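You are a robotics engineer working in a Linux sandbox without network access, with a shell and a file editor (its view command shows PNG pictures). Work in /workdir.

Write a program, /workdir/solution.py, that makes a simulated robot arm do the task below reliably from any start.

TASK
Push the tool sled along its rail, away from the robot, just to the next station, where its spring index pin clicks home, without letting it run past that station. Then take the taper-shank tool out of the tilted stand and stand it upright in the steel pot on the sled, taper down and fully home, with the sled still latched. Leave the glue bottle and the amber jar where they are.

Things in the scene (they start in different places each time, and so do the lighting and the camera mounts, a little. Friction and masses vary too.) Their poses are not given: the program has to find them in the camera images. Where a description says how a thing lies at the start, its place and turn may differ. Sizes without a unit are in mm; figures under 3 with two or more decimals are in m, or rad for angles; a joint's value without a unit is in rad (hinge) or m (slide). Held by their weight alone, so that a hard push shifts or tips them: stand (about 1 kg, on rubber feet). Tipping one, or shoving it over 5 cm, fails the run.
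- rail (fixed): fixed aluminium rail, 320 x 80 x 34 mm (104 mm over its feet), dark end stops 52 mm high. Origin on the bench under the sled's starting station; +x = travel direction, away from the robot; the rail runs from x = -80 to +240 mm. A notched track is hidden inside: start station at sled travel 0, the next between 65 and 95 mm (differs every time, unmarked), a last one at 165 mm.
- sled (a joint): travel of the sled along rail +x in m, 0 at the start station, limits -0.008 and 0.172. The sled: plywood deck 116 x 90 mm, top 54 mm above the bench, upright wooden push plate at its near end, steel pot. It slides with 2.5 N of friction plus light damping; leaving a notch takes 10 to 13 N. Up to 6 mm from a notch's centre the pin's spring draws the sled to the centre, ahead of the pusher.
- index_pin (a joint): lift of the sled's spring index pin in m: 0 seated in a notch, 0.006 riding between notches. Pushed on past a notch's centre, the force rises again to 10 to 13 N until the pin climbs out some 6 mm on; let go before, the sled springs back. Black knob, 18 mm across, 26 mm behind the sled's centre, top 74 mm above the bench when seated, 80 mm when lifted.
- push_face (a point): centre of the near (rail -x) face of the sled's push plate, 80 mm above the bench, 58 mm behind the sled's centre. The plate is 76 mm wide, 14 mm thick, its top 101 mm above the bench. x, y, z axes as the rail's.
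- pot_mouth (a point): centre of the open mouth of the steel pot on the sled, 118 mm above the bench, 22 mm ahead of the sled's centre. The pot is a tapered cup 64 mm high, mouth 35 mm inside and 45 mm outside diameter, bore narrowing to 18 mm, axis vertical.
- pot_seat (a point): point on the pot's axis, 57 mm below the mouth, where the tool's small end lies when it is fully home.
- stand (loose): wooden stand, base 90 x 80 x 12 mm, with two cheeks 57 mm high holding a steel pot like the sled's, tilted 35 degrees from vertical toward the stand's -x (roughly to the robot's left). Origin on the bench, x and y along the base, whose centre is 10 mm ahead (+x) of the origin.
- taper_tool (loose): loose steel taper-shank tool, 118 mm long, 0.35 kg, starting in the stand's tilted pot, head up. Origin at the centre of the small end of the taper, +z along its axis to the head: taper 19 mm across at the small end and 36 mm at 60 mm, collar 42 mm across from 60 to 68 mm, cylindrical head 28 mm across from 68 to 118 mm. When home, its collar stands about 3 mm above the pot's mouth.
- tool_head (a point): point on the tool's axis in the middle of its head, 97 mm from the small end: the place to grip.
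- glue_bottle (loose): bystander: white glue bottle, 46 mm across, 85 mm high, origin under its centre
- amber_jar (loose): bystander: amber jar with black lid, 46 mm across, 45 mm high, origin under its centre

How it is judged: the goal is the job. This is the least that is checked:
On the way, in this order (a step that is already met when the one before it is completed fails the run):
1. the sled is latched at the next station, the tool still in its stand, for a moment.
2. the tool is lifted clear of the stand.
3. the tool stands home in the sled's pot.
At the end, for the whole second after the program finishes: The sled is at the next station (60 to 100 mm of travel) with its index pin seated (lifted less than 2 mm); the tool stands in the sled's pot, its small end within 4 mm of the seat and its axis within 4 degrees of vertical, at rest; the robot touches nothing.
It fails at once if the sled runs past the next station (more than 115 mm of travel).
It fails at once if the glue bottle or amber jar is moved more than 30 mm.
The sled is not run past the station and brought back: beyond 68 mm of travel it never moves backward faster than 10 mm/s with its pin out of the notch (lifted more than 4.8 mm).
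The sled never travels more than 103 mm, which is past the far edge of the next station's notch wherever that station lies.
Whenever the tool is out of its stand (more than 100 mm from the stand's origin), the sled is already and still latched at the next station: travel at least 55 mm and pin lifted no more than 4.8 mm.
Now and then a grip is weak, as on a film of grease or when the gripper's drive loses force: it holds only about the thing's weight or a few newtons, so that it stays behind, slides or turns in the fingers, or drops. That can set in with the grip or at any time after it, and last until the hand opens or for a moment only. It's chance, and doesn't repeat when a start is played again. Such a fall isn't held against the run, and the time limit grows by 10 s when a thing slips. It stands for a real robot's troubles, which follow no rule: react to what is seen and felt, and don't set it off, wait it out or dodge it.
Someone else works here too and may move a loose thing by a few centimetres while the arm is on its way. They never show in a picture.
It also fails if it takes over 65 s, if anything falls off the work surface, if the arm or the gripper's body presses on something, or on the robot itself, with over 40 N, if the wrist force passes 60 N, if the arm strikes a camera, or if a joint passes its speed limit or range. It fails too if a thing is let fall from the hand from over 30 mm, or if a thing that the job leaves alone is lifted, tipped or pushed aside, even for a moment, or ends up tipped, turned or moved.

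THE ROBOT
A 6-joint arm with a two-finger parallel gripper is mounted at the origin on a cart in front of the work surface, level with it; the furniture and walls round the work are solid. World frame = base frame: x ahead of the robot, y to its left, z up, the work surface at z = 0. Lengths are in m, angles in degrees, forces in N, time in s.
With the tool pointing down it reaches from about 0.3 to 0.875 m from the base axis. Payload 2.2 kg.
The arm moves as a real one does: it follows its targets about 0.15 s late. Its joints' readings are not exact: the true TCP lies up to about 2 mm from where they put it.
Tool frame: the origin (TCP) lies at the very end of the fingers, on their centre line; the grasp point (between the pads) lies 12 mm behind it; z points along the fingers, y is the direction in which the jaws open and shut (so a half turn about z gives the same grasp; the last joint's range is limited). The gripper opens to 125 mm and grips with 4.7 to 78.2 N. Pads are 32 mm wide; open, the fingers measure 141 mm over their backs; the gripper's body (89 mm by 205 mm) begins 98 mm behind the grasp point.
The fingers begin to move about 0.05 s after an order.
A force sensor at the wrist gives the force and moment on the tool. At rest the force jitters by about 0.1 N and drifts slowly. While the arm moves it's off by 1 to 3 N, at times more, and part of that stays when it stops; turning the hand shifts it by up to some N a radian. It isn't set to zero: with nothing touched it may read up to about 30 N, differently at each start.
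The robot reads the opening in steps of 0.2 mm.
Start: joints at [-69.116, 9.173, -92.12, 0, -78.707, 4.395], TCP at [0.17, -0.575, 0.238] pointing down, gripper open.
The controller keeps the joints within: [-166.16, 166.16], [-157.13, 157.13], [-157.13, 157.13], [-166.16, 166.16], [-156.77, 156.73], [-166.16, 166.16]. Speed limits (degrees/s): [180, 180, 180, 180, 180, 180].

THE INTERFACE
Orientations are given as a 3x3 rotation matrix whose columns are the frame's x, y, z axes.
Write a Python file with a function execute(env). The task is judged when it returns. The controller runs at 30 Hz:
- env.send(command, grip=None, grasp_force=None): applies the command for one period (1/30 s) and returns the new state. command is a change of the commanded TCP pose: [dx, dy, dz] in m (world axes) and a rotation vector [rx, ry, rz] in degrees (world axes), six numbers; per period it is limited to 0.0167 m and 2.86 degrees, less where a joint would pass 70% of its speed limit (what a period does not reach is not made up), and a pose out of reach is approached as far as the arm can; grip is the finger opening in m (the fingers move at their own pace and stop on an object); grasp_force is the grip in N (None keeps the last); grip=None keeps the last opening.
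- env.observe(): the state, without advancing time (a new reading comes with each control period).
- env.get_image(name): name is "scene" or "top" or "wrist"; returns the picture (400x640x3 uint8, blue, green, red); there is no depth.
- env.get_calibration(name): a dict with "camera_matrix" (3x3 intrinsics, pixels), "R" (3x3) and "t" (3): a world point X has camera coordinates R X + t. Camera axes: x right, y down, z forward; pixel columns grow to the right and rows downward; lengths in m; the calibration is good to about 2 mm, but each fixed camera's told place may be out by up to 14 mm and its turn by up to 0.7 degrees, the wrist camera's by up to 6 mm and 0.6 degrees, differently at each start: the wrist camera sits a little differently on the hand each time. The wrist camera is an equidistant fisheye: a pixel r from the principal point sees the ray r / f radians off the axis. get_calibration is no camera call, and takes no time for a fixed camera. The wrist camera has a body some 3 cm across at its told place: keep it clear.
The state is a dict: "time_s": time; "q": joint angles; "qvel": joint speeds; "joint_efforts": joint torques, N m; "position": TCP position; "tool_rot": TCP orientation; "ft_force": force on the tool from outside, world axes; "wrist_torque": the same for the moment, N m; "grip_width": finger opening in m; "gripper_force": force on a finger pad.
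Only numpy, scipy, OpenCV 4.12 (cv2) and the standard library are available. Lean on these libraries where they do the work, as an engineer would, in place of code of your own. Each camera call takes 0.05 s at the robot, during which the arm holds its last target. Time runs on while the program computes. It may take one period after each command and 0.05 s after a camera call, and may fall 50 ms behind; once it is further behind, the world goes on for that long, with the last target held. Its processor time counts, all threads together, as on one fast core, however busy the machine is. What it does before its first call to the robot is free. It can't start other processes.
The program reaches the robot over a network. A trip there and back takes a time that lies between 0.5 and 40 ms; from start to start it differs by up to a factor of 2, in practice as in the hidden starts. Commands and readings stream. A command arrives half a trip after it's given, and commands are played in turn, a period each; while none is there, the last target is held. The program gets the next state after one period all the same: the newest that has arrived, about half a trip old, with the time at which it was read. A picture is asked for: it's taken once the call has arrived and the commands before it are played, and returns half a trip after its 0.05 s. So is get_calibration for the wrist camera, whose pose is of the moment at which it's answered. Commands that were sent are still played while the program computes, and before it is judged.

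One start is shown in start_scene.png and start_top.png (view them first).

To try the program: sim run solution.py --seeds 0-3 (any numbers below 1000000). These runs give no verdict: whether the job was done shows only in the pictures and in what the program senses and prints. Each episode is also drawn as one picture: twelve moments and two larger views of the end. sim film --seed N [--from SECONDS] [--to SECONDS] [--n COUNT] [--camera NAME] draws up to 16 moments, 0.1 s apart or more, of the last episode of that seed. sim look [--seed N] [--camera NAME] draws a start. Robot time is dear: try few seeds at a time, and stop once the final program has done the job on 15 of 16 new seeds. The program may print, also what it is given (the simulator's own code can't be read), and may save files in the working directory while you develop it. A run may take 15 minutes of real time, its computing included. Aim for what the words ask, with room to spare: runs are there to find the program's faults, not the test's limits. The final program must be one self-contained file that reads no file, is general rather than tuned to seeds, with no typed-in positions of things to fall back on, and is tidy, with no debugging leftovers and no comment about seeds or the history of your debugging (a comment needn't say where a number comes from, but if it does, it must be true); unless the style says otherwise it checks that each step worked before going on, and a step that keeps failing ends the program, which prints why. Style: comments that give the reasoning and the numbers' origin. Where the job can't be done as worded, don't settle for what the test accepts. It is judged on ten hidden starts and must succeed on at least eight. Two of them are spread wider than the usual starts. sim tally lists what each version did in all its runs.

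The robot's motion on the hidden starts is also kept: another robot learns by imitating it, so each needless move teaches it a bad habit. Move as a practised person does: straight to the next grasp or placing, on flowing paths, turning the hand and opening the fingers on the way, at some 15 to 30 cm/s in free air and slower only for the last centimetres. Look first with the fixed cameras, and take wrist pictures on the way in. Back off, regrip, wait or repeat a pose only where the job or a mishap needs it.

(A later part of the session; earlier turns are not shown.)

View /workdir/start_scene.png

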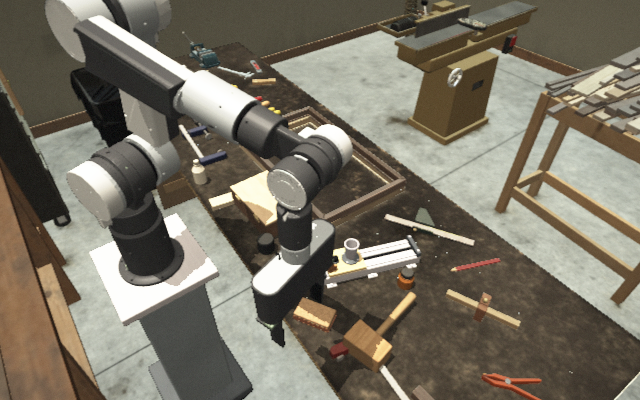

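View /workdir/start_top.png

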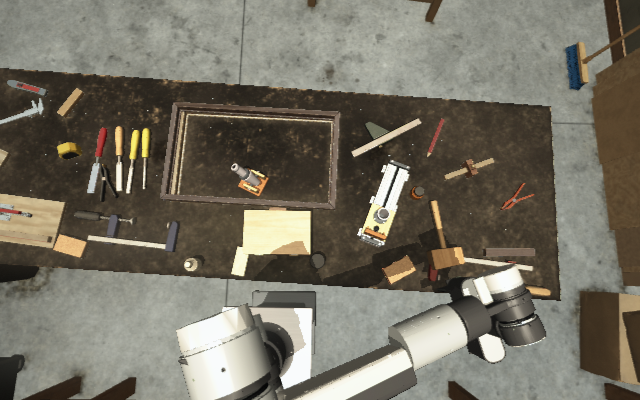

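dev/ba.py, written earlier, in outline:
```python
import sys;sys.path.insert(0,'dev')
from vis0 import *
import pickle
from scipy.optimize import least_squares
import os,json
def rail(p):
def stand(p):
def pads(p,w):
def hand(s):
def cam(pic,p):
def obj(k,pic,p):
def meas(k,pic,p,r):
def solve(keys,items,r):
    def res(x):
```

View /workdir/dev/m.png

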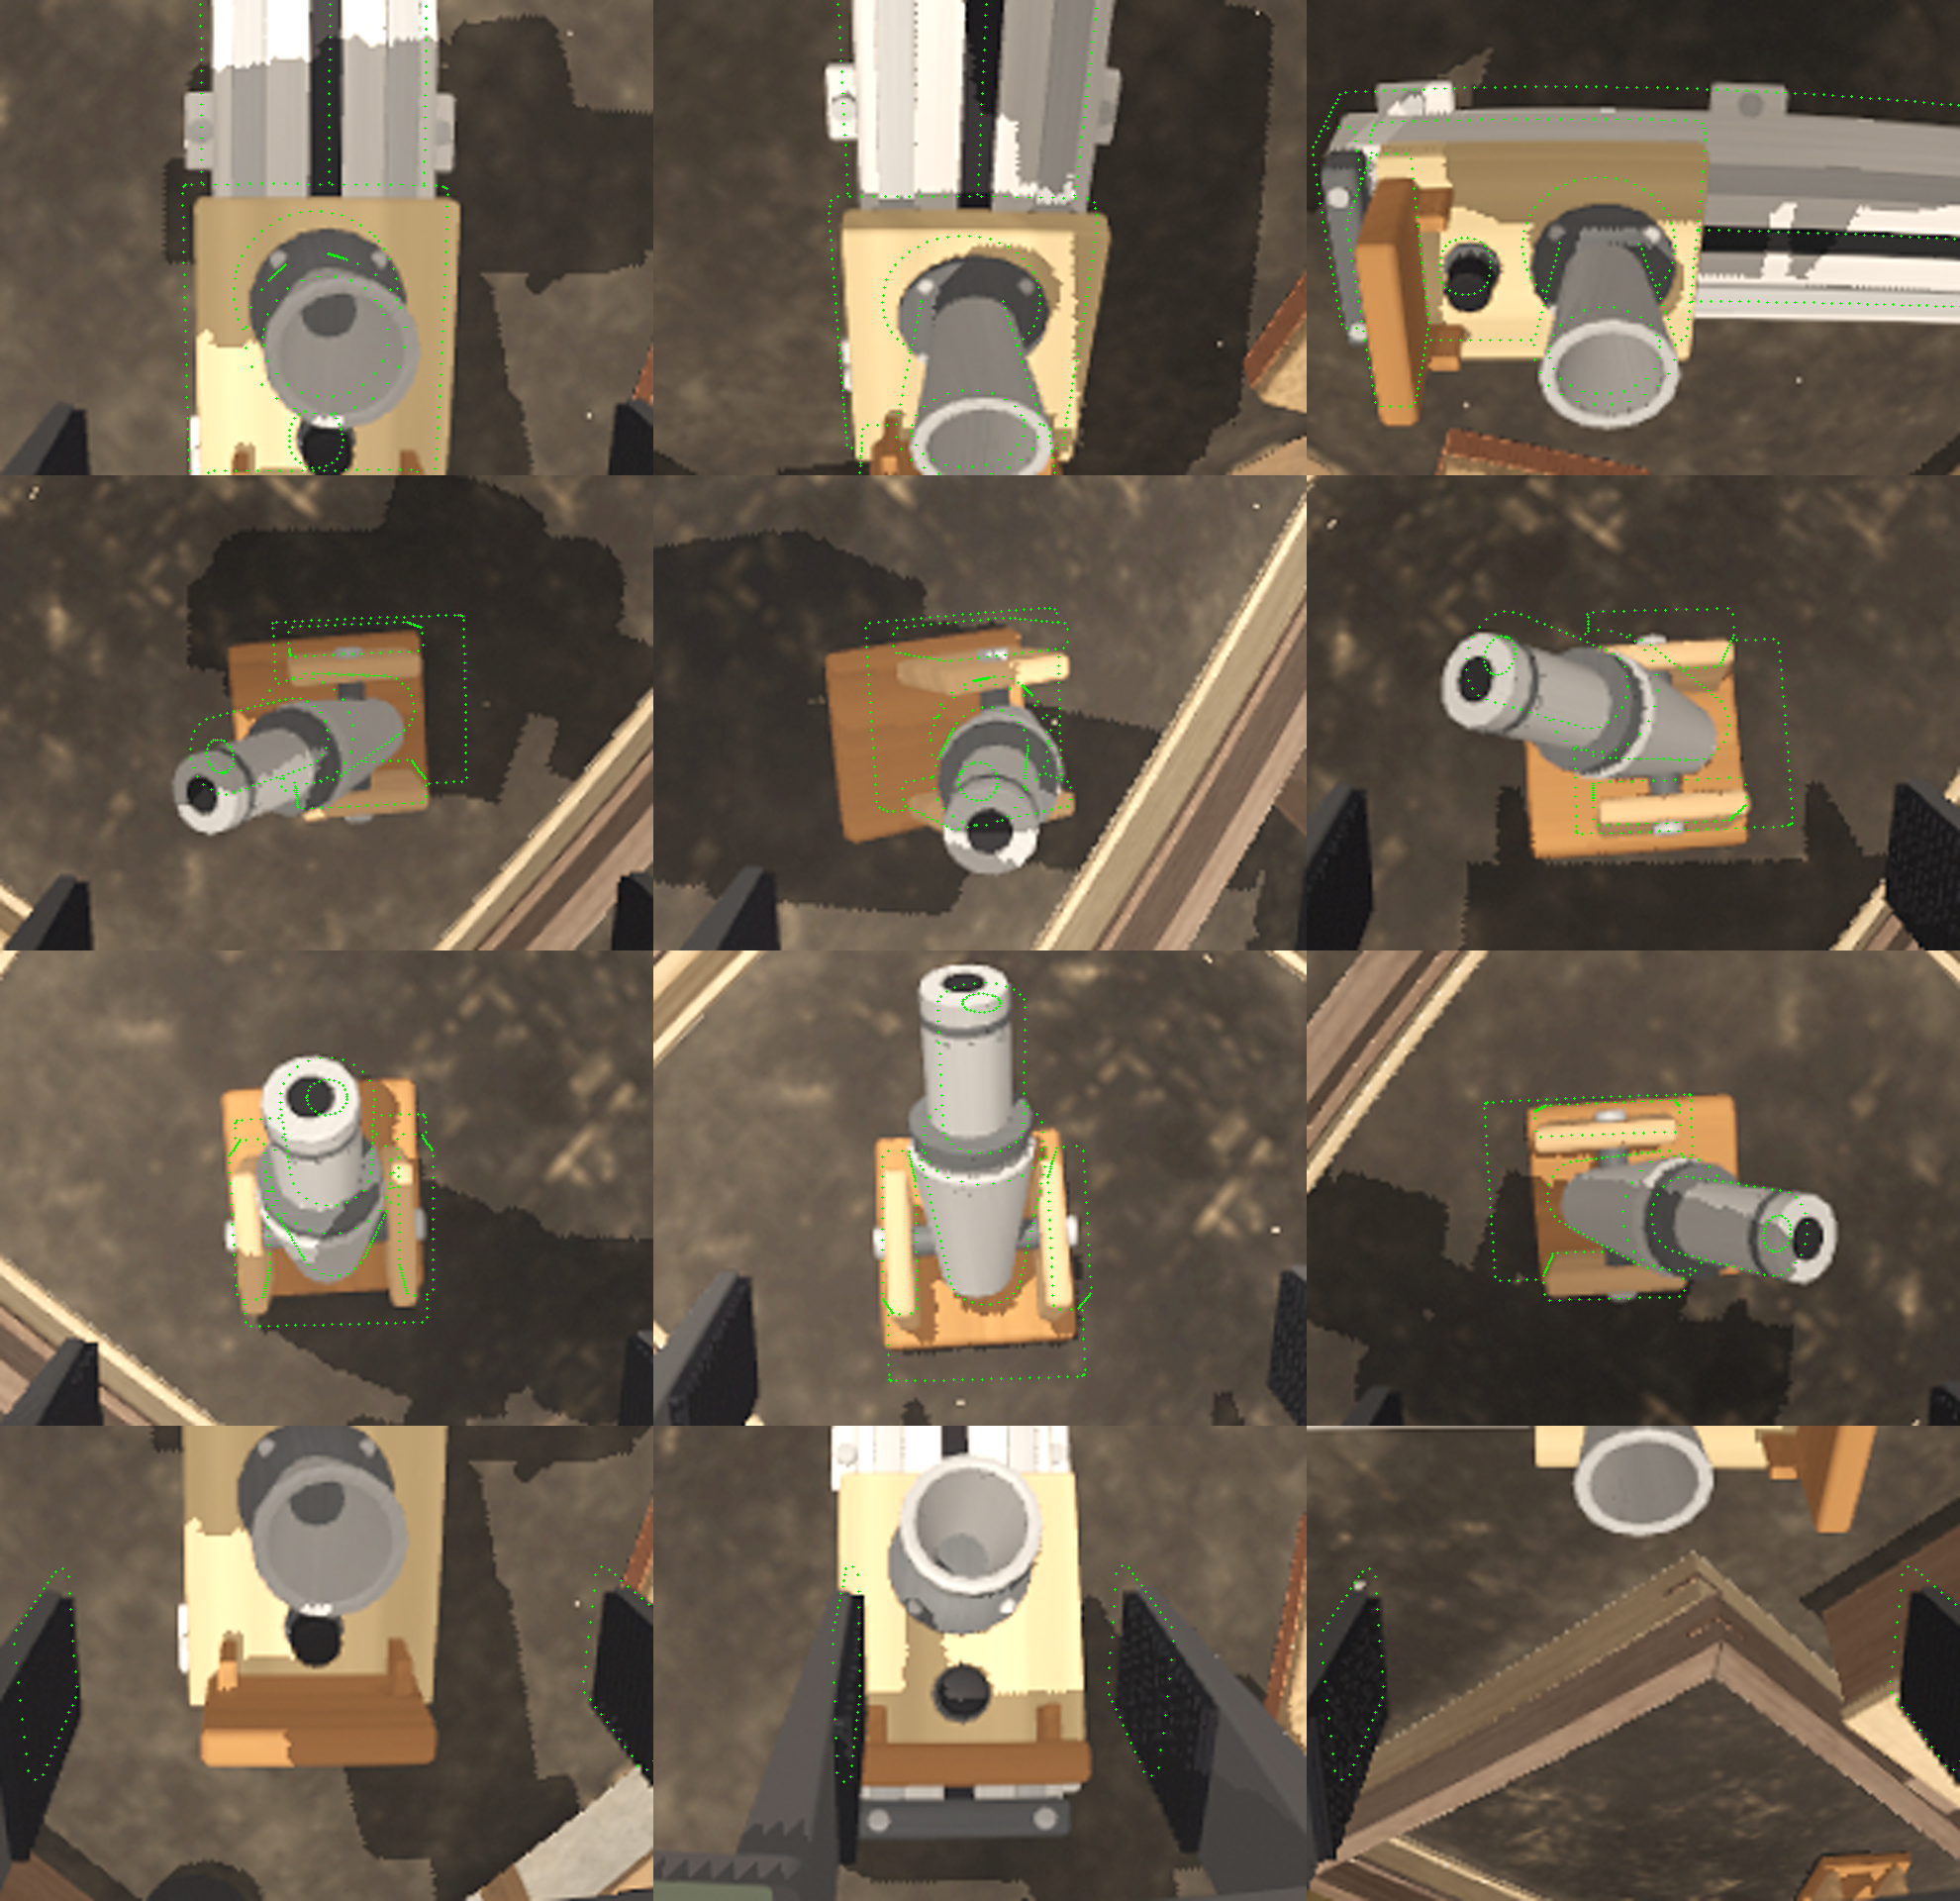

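```bash
cd /workdir; cat > dev/ba2.py <<'E'
from ba import *
par.update(sx=655+13,sy=165+15,syaw=-141,ch0=-5,ch1=53,seatx=27,seatz=30,padL=55,potb=27,flz=57)
R=[i for i in items if i[0]=='r'];S=[i for i in items if i[0]=='s']
H=['hx','hy','hz','ha','hb','hc']
for r in (10,7,4): solve(H+['rx','ry','ryaw'],R,r)
for r in (10,8,6): solve(['sx','sy','syaw'],S,r)
for r in (6,5,3): solve(['sx','sy','syaw','seatx','seatz','ch0','ch1','chi','cho'],S,r)
for r in (3,2,2): solve(H+'rx ry rz ryaw sx sy sz syaw seatx seatz ch0 ch1 chi cho b0 hole fl flz gro deckz potb potz'.split(),items,r)
print({k:round(v,2) for k,v in par.items()})
for r in (8,5,3,2): solve('padL padT padz padw pady'.split(),pitems,r)
print({k:round(v,2) for k,v in par.items()})
json.dump(par,open('dev/par.json','w'))
draw(items[1:6:2]+items[7:]+pitems[1:4])
solve(H+'f cx cy rx ry rz ryaw sx sy sz syaw seatx seatz'.split(),items,2)
print({k:round(v,2) for k,v in par.items()})
E
time PYTHONPATH=dev python3 dev/ba2.py
```

View /workdir/dev/m.png

```text
Traceback (most recent call last):
  File "/workdir/dev/ba2.py", line 1, in <module>
    from ba import *
  File "/workdir/dev/ba.py", line 2, in <module>
    from vis0 import *
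  File "/workdir/dev/vis0.py", line 1, in <module>
    import cv2,numpy as np
ModuleNotFoundError: No module named 'cv2'

real	0m0.036s
user	0m0.027s
sys	0m0.008s
```

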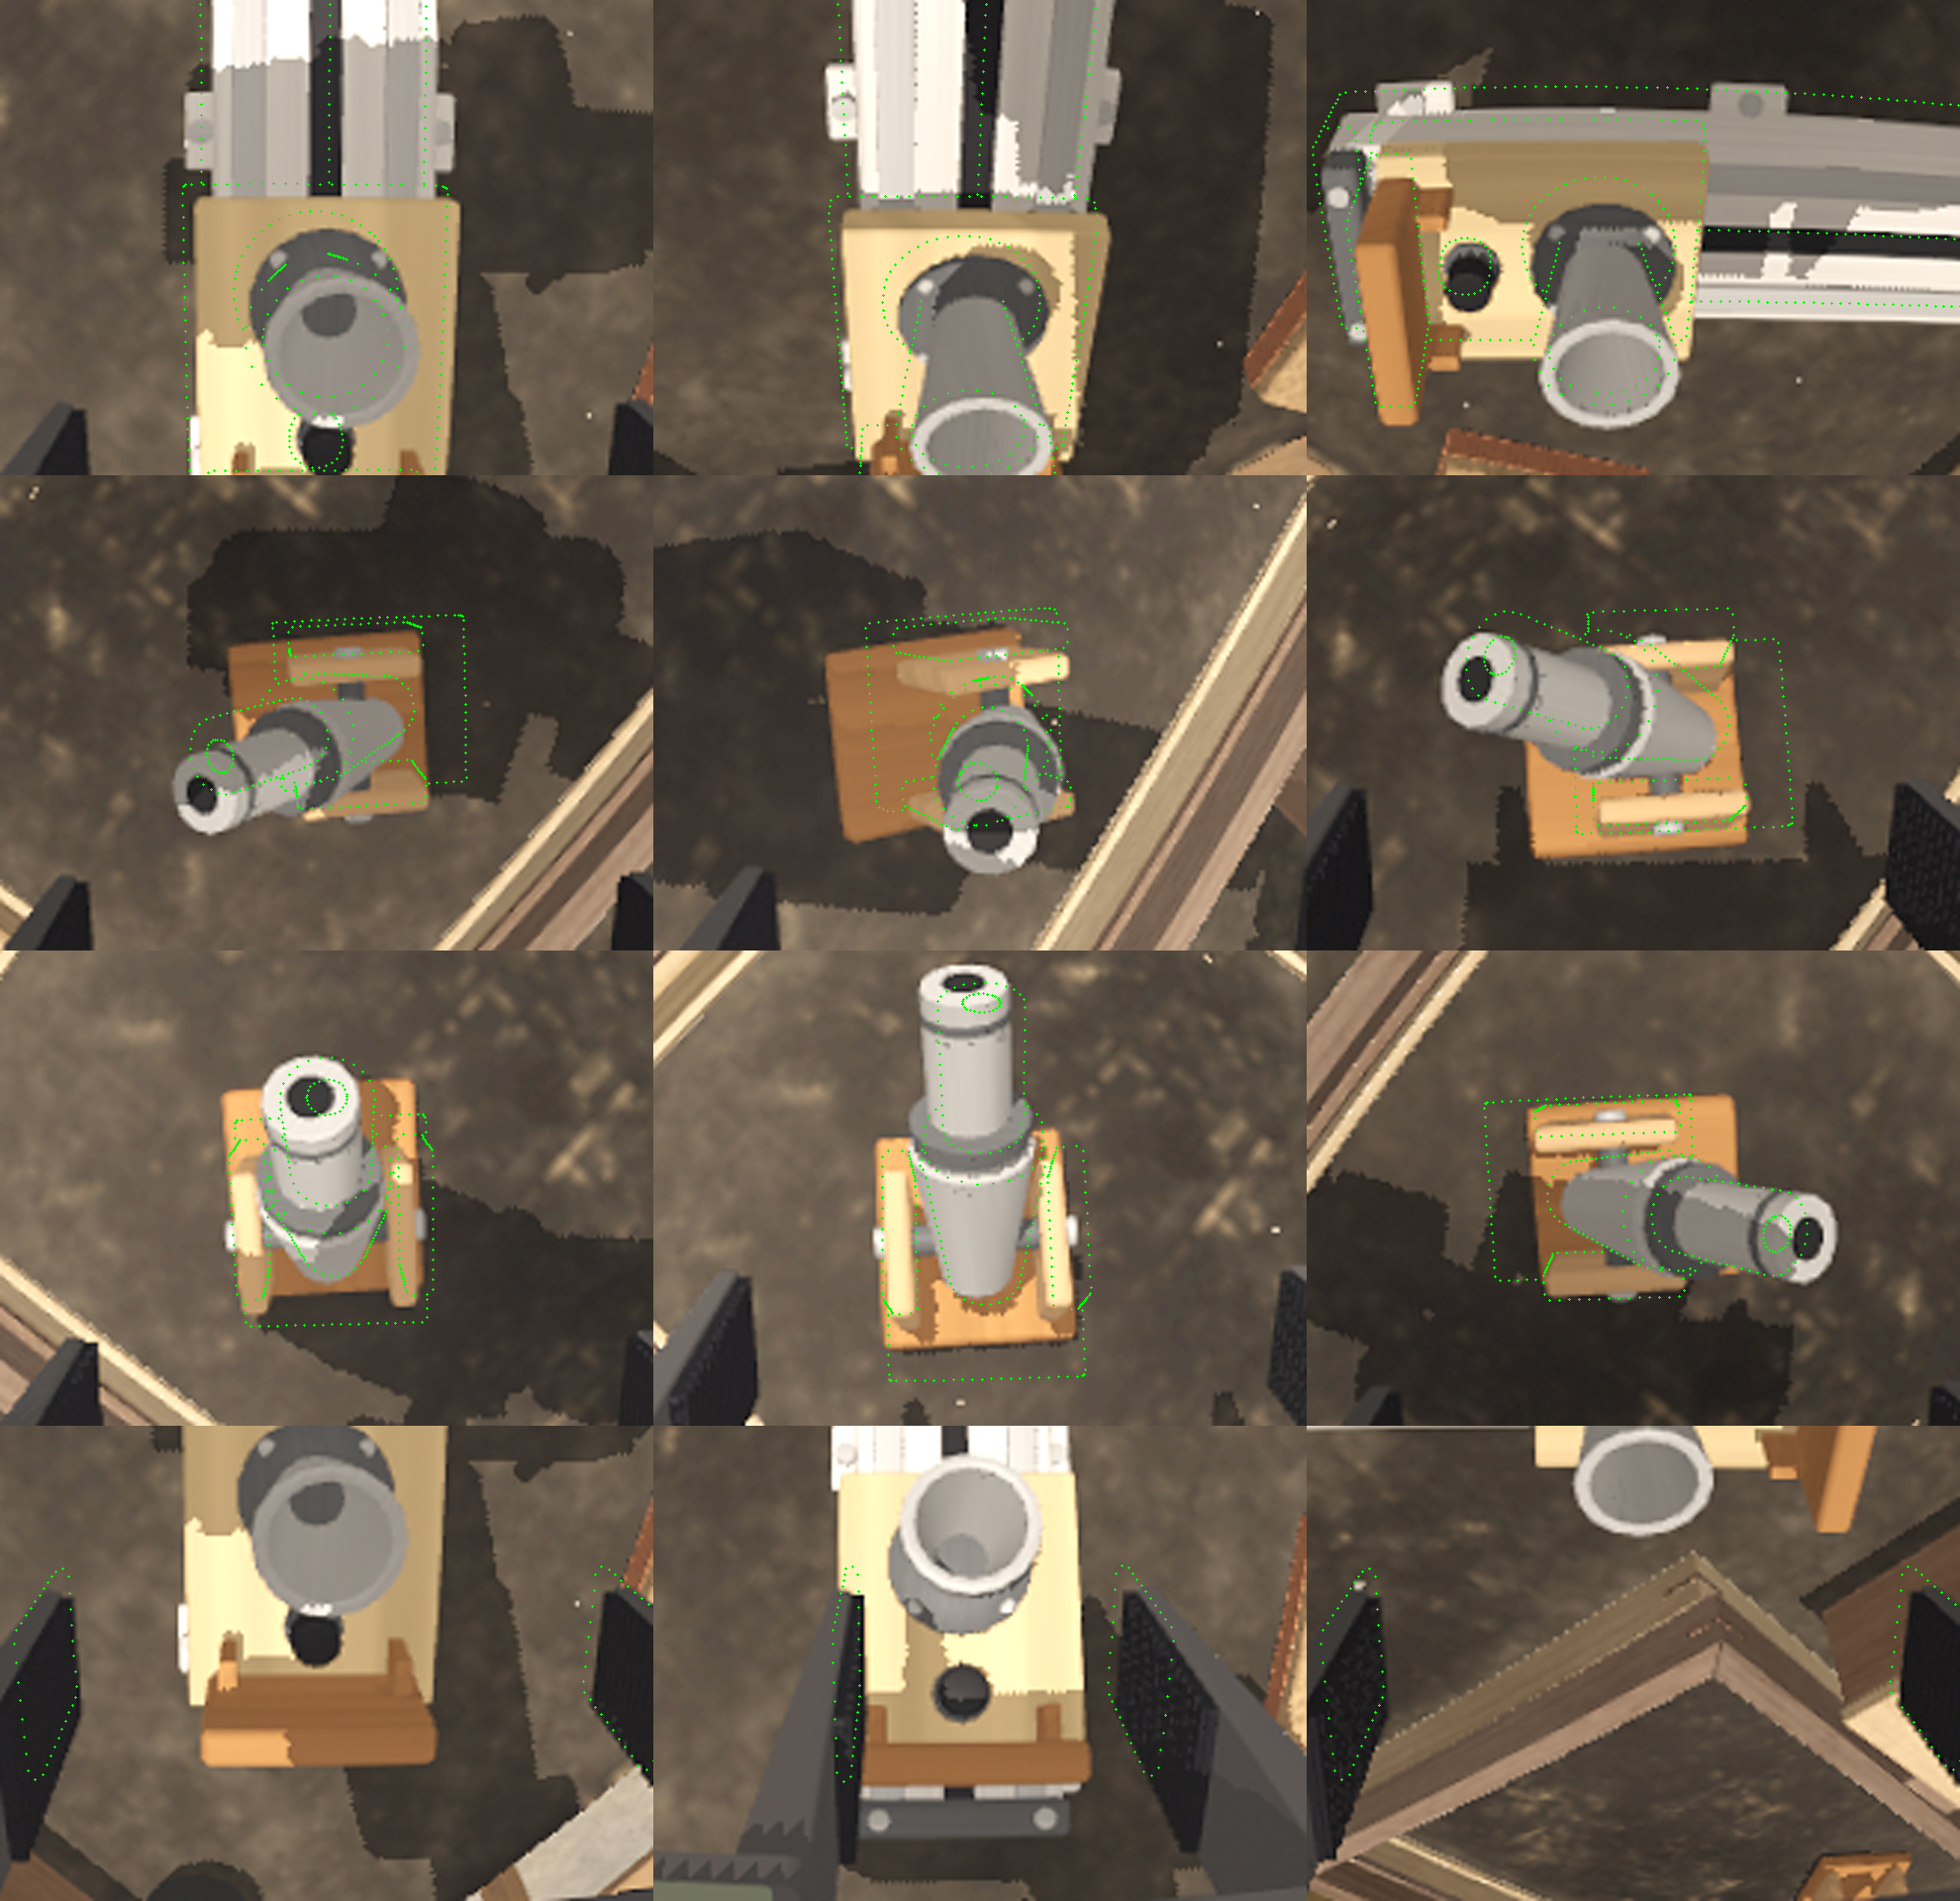

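```bash
cd /workdir; time python3 dev/ba2.py
```

View /workdir/dev/m.png

```text
10 1.0571677000526696
7 0.45798181816440886
4 0.43425093125975117
10 1.4323171769546899
8 1.3027123648744658
6 1.2564574018651669
6 0.656030291688312
5 0.456873767118675
3 0.38818276504769433
3 0.3684874879124171
2 0.35913125954058883
2 0.3601352253704645
{'hx': 3.63, 'hy': 4.74, 'hz': 1.05, 'ha': -0.04, 'hb': -0.51, 'hc': 0.18, 'f': 0, 'cx': 0, 'cy': 0, 'rx': 419.72, 'ry': -350.69, 'rz': 0.05, 'ryaw': -44.79, 'sx': 667.33, 'sy': 180.89, 'sz': 0.97, 'syaw': -137.6, 'seatx': 25.14, 'seatz': 40.77, 'ch0': -6.9, 'ch1': 47.18, 'chi': 24.6, 'cho': 33.65, 'b0': 1.19, 'hole': 13.37, 'fl': 53.1, 'flz': 58.09, 'gro': 5.66, 'padL': 55, 'padT': 2.5, 'padz': 0, 'padw': 16, 'pady': 0, 'deckz': 41.23, 'potb': 26.87, 'potz': -8.46, 'gz0': 106, 'gz1': 109}
8 0.6282354363158343
5 0.5214261009338163
3 0.4275467843390806
2 0.3550962882130652
{'hx': 3.63, 'hy': 4.74, 'hz': 1.05, 'ha': -0.04, 'hb': -0.51, 'hc': 0.18, 'f': 0, 'cx': 0, 'cy': 0, 'rx': 419.72, 'ry': -350.69, 'rz': 0.05, 'ryaw': -44.79, 'sx': 667.33, 'sy': 180.89, 'sz': 0.97, 'syaw': -137.6, 'seatx': 25.14, 'seatz': 40.77, 'ch0': -6.9, 'ch1': 47.18, 'chi': 24.6, 'cho': 33.65, 'b0': 1.19, 'hole': 13.37, 'fl': 53.1, 'flz': 58.09, 'gro': 5.66, 'padL': 55.3, 'padT': 2.64, 'padz': -2.65, 'padw': 15.63, 'pady': 0.28, 'deckz': 41.23, 'potb': 26.87, 'potz': -8.46, 'gz0': 106, 'gz1': 109}
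2 0.35258278483315303
{'hx': 3.77, 'hy': 4.89, 'hz': 0.15, 'ha': 0.19, 'hb': 0.17, 'hc': 0.22, 'f': -0.79, 'cx': -3.88, 'cy': 1.11, 'rx': 419.73, 'ry': -350.7, 'rz': 0.05, 'ryaw': -44.82, 'sx': 667.33, 'sy': 180.89, 'sz': 1.0, 'syaw': -137.57, 'seatx': 25.16, 'seatz': 40.75, 'ch0': -6.9, 'ch1': 47.18, 'chi': 24.6, 'cho': 33.65, 'b0': 1.19, 'hole': 13.37, 'fl': 53.1, 'flz': 58.09, 'gro': 5.66, 'padL': 55.3, 'padT': 2.64, 'padz': -2.65, 'padw': 15.63, 'pady': 0.28, 'deckz': 41.23, 'potb': 26.87, 'potz': -8.46, 'gz0': 106, 'gz1': 109}

real	0m7.930s
user	0m16.573s
sys	0m0.126s
```

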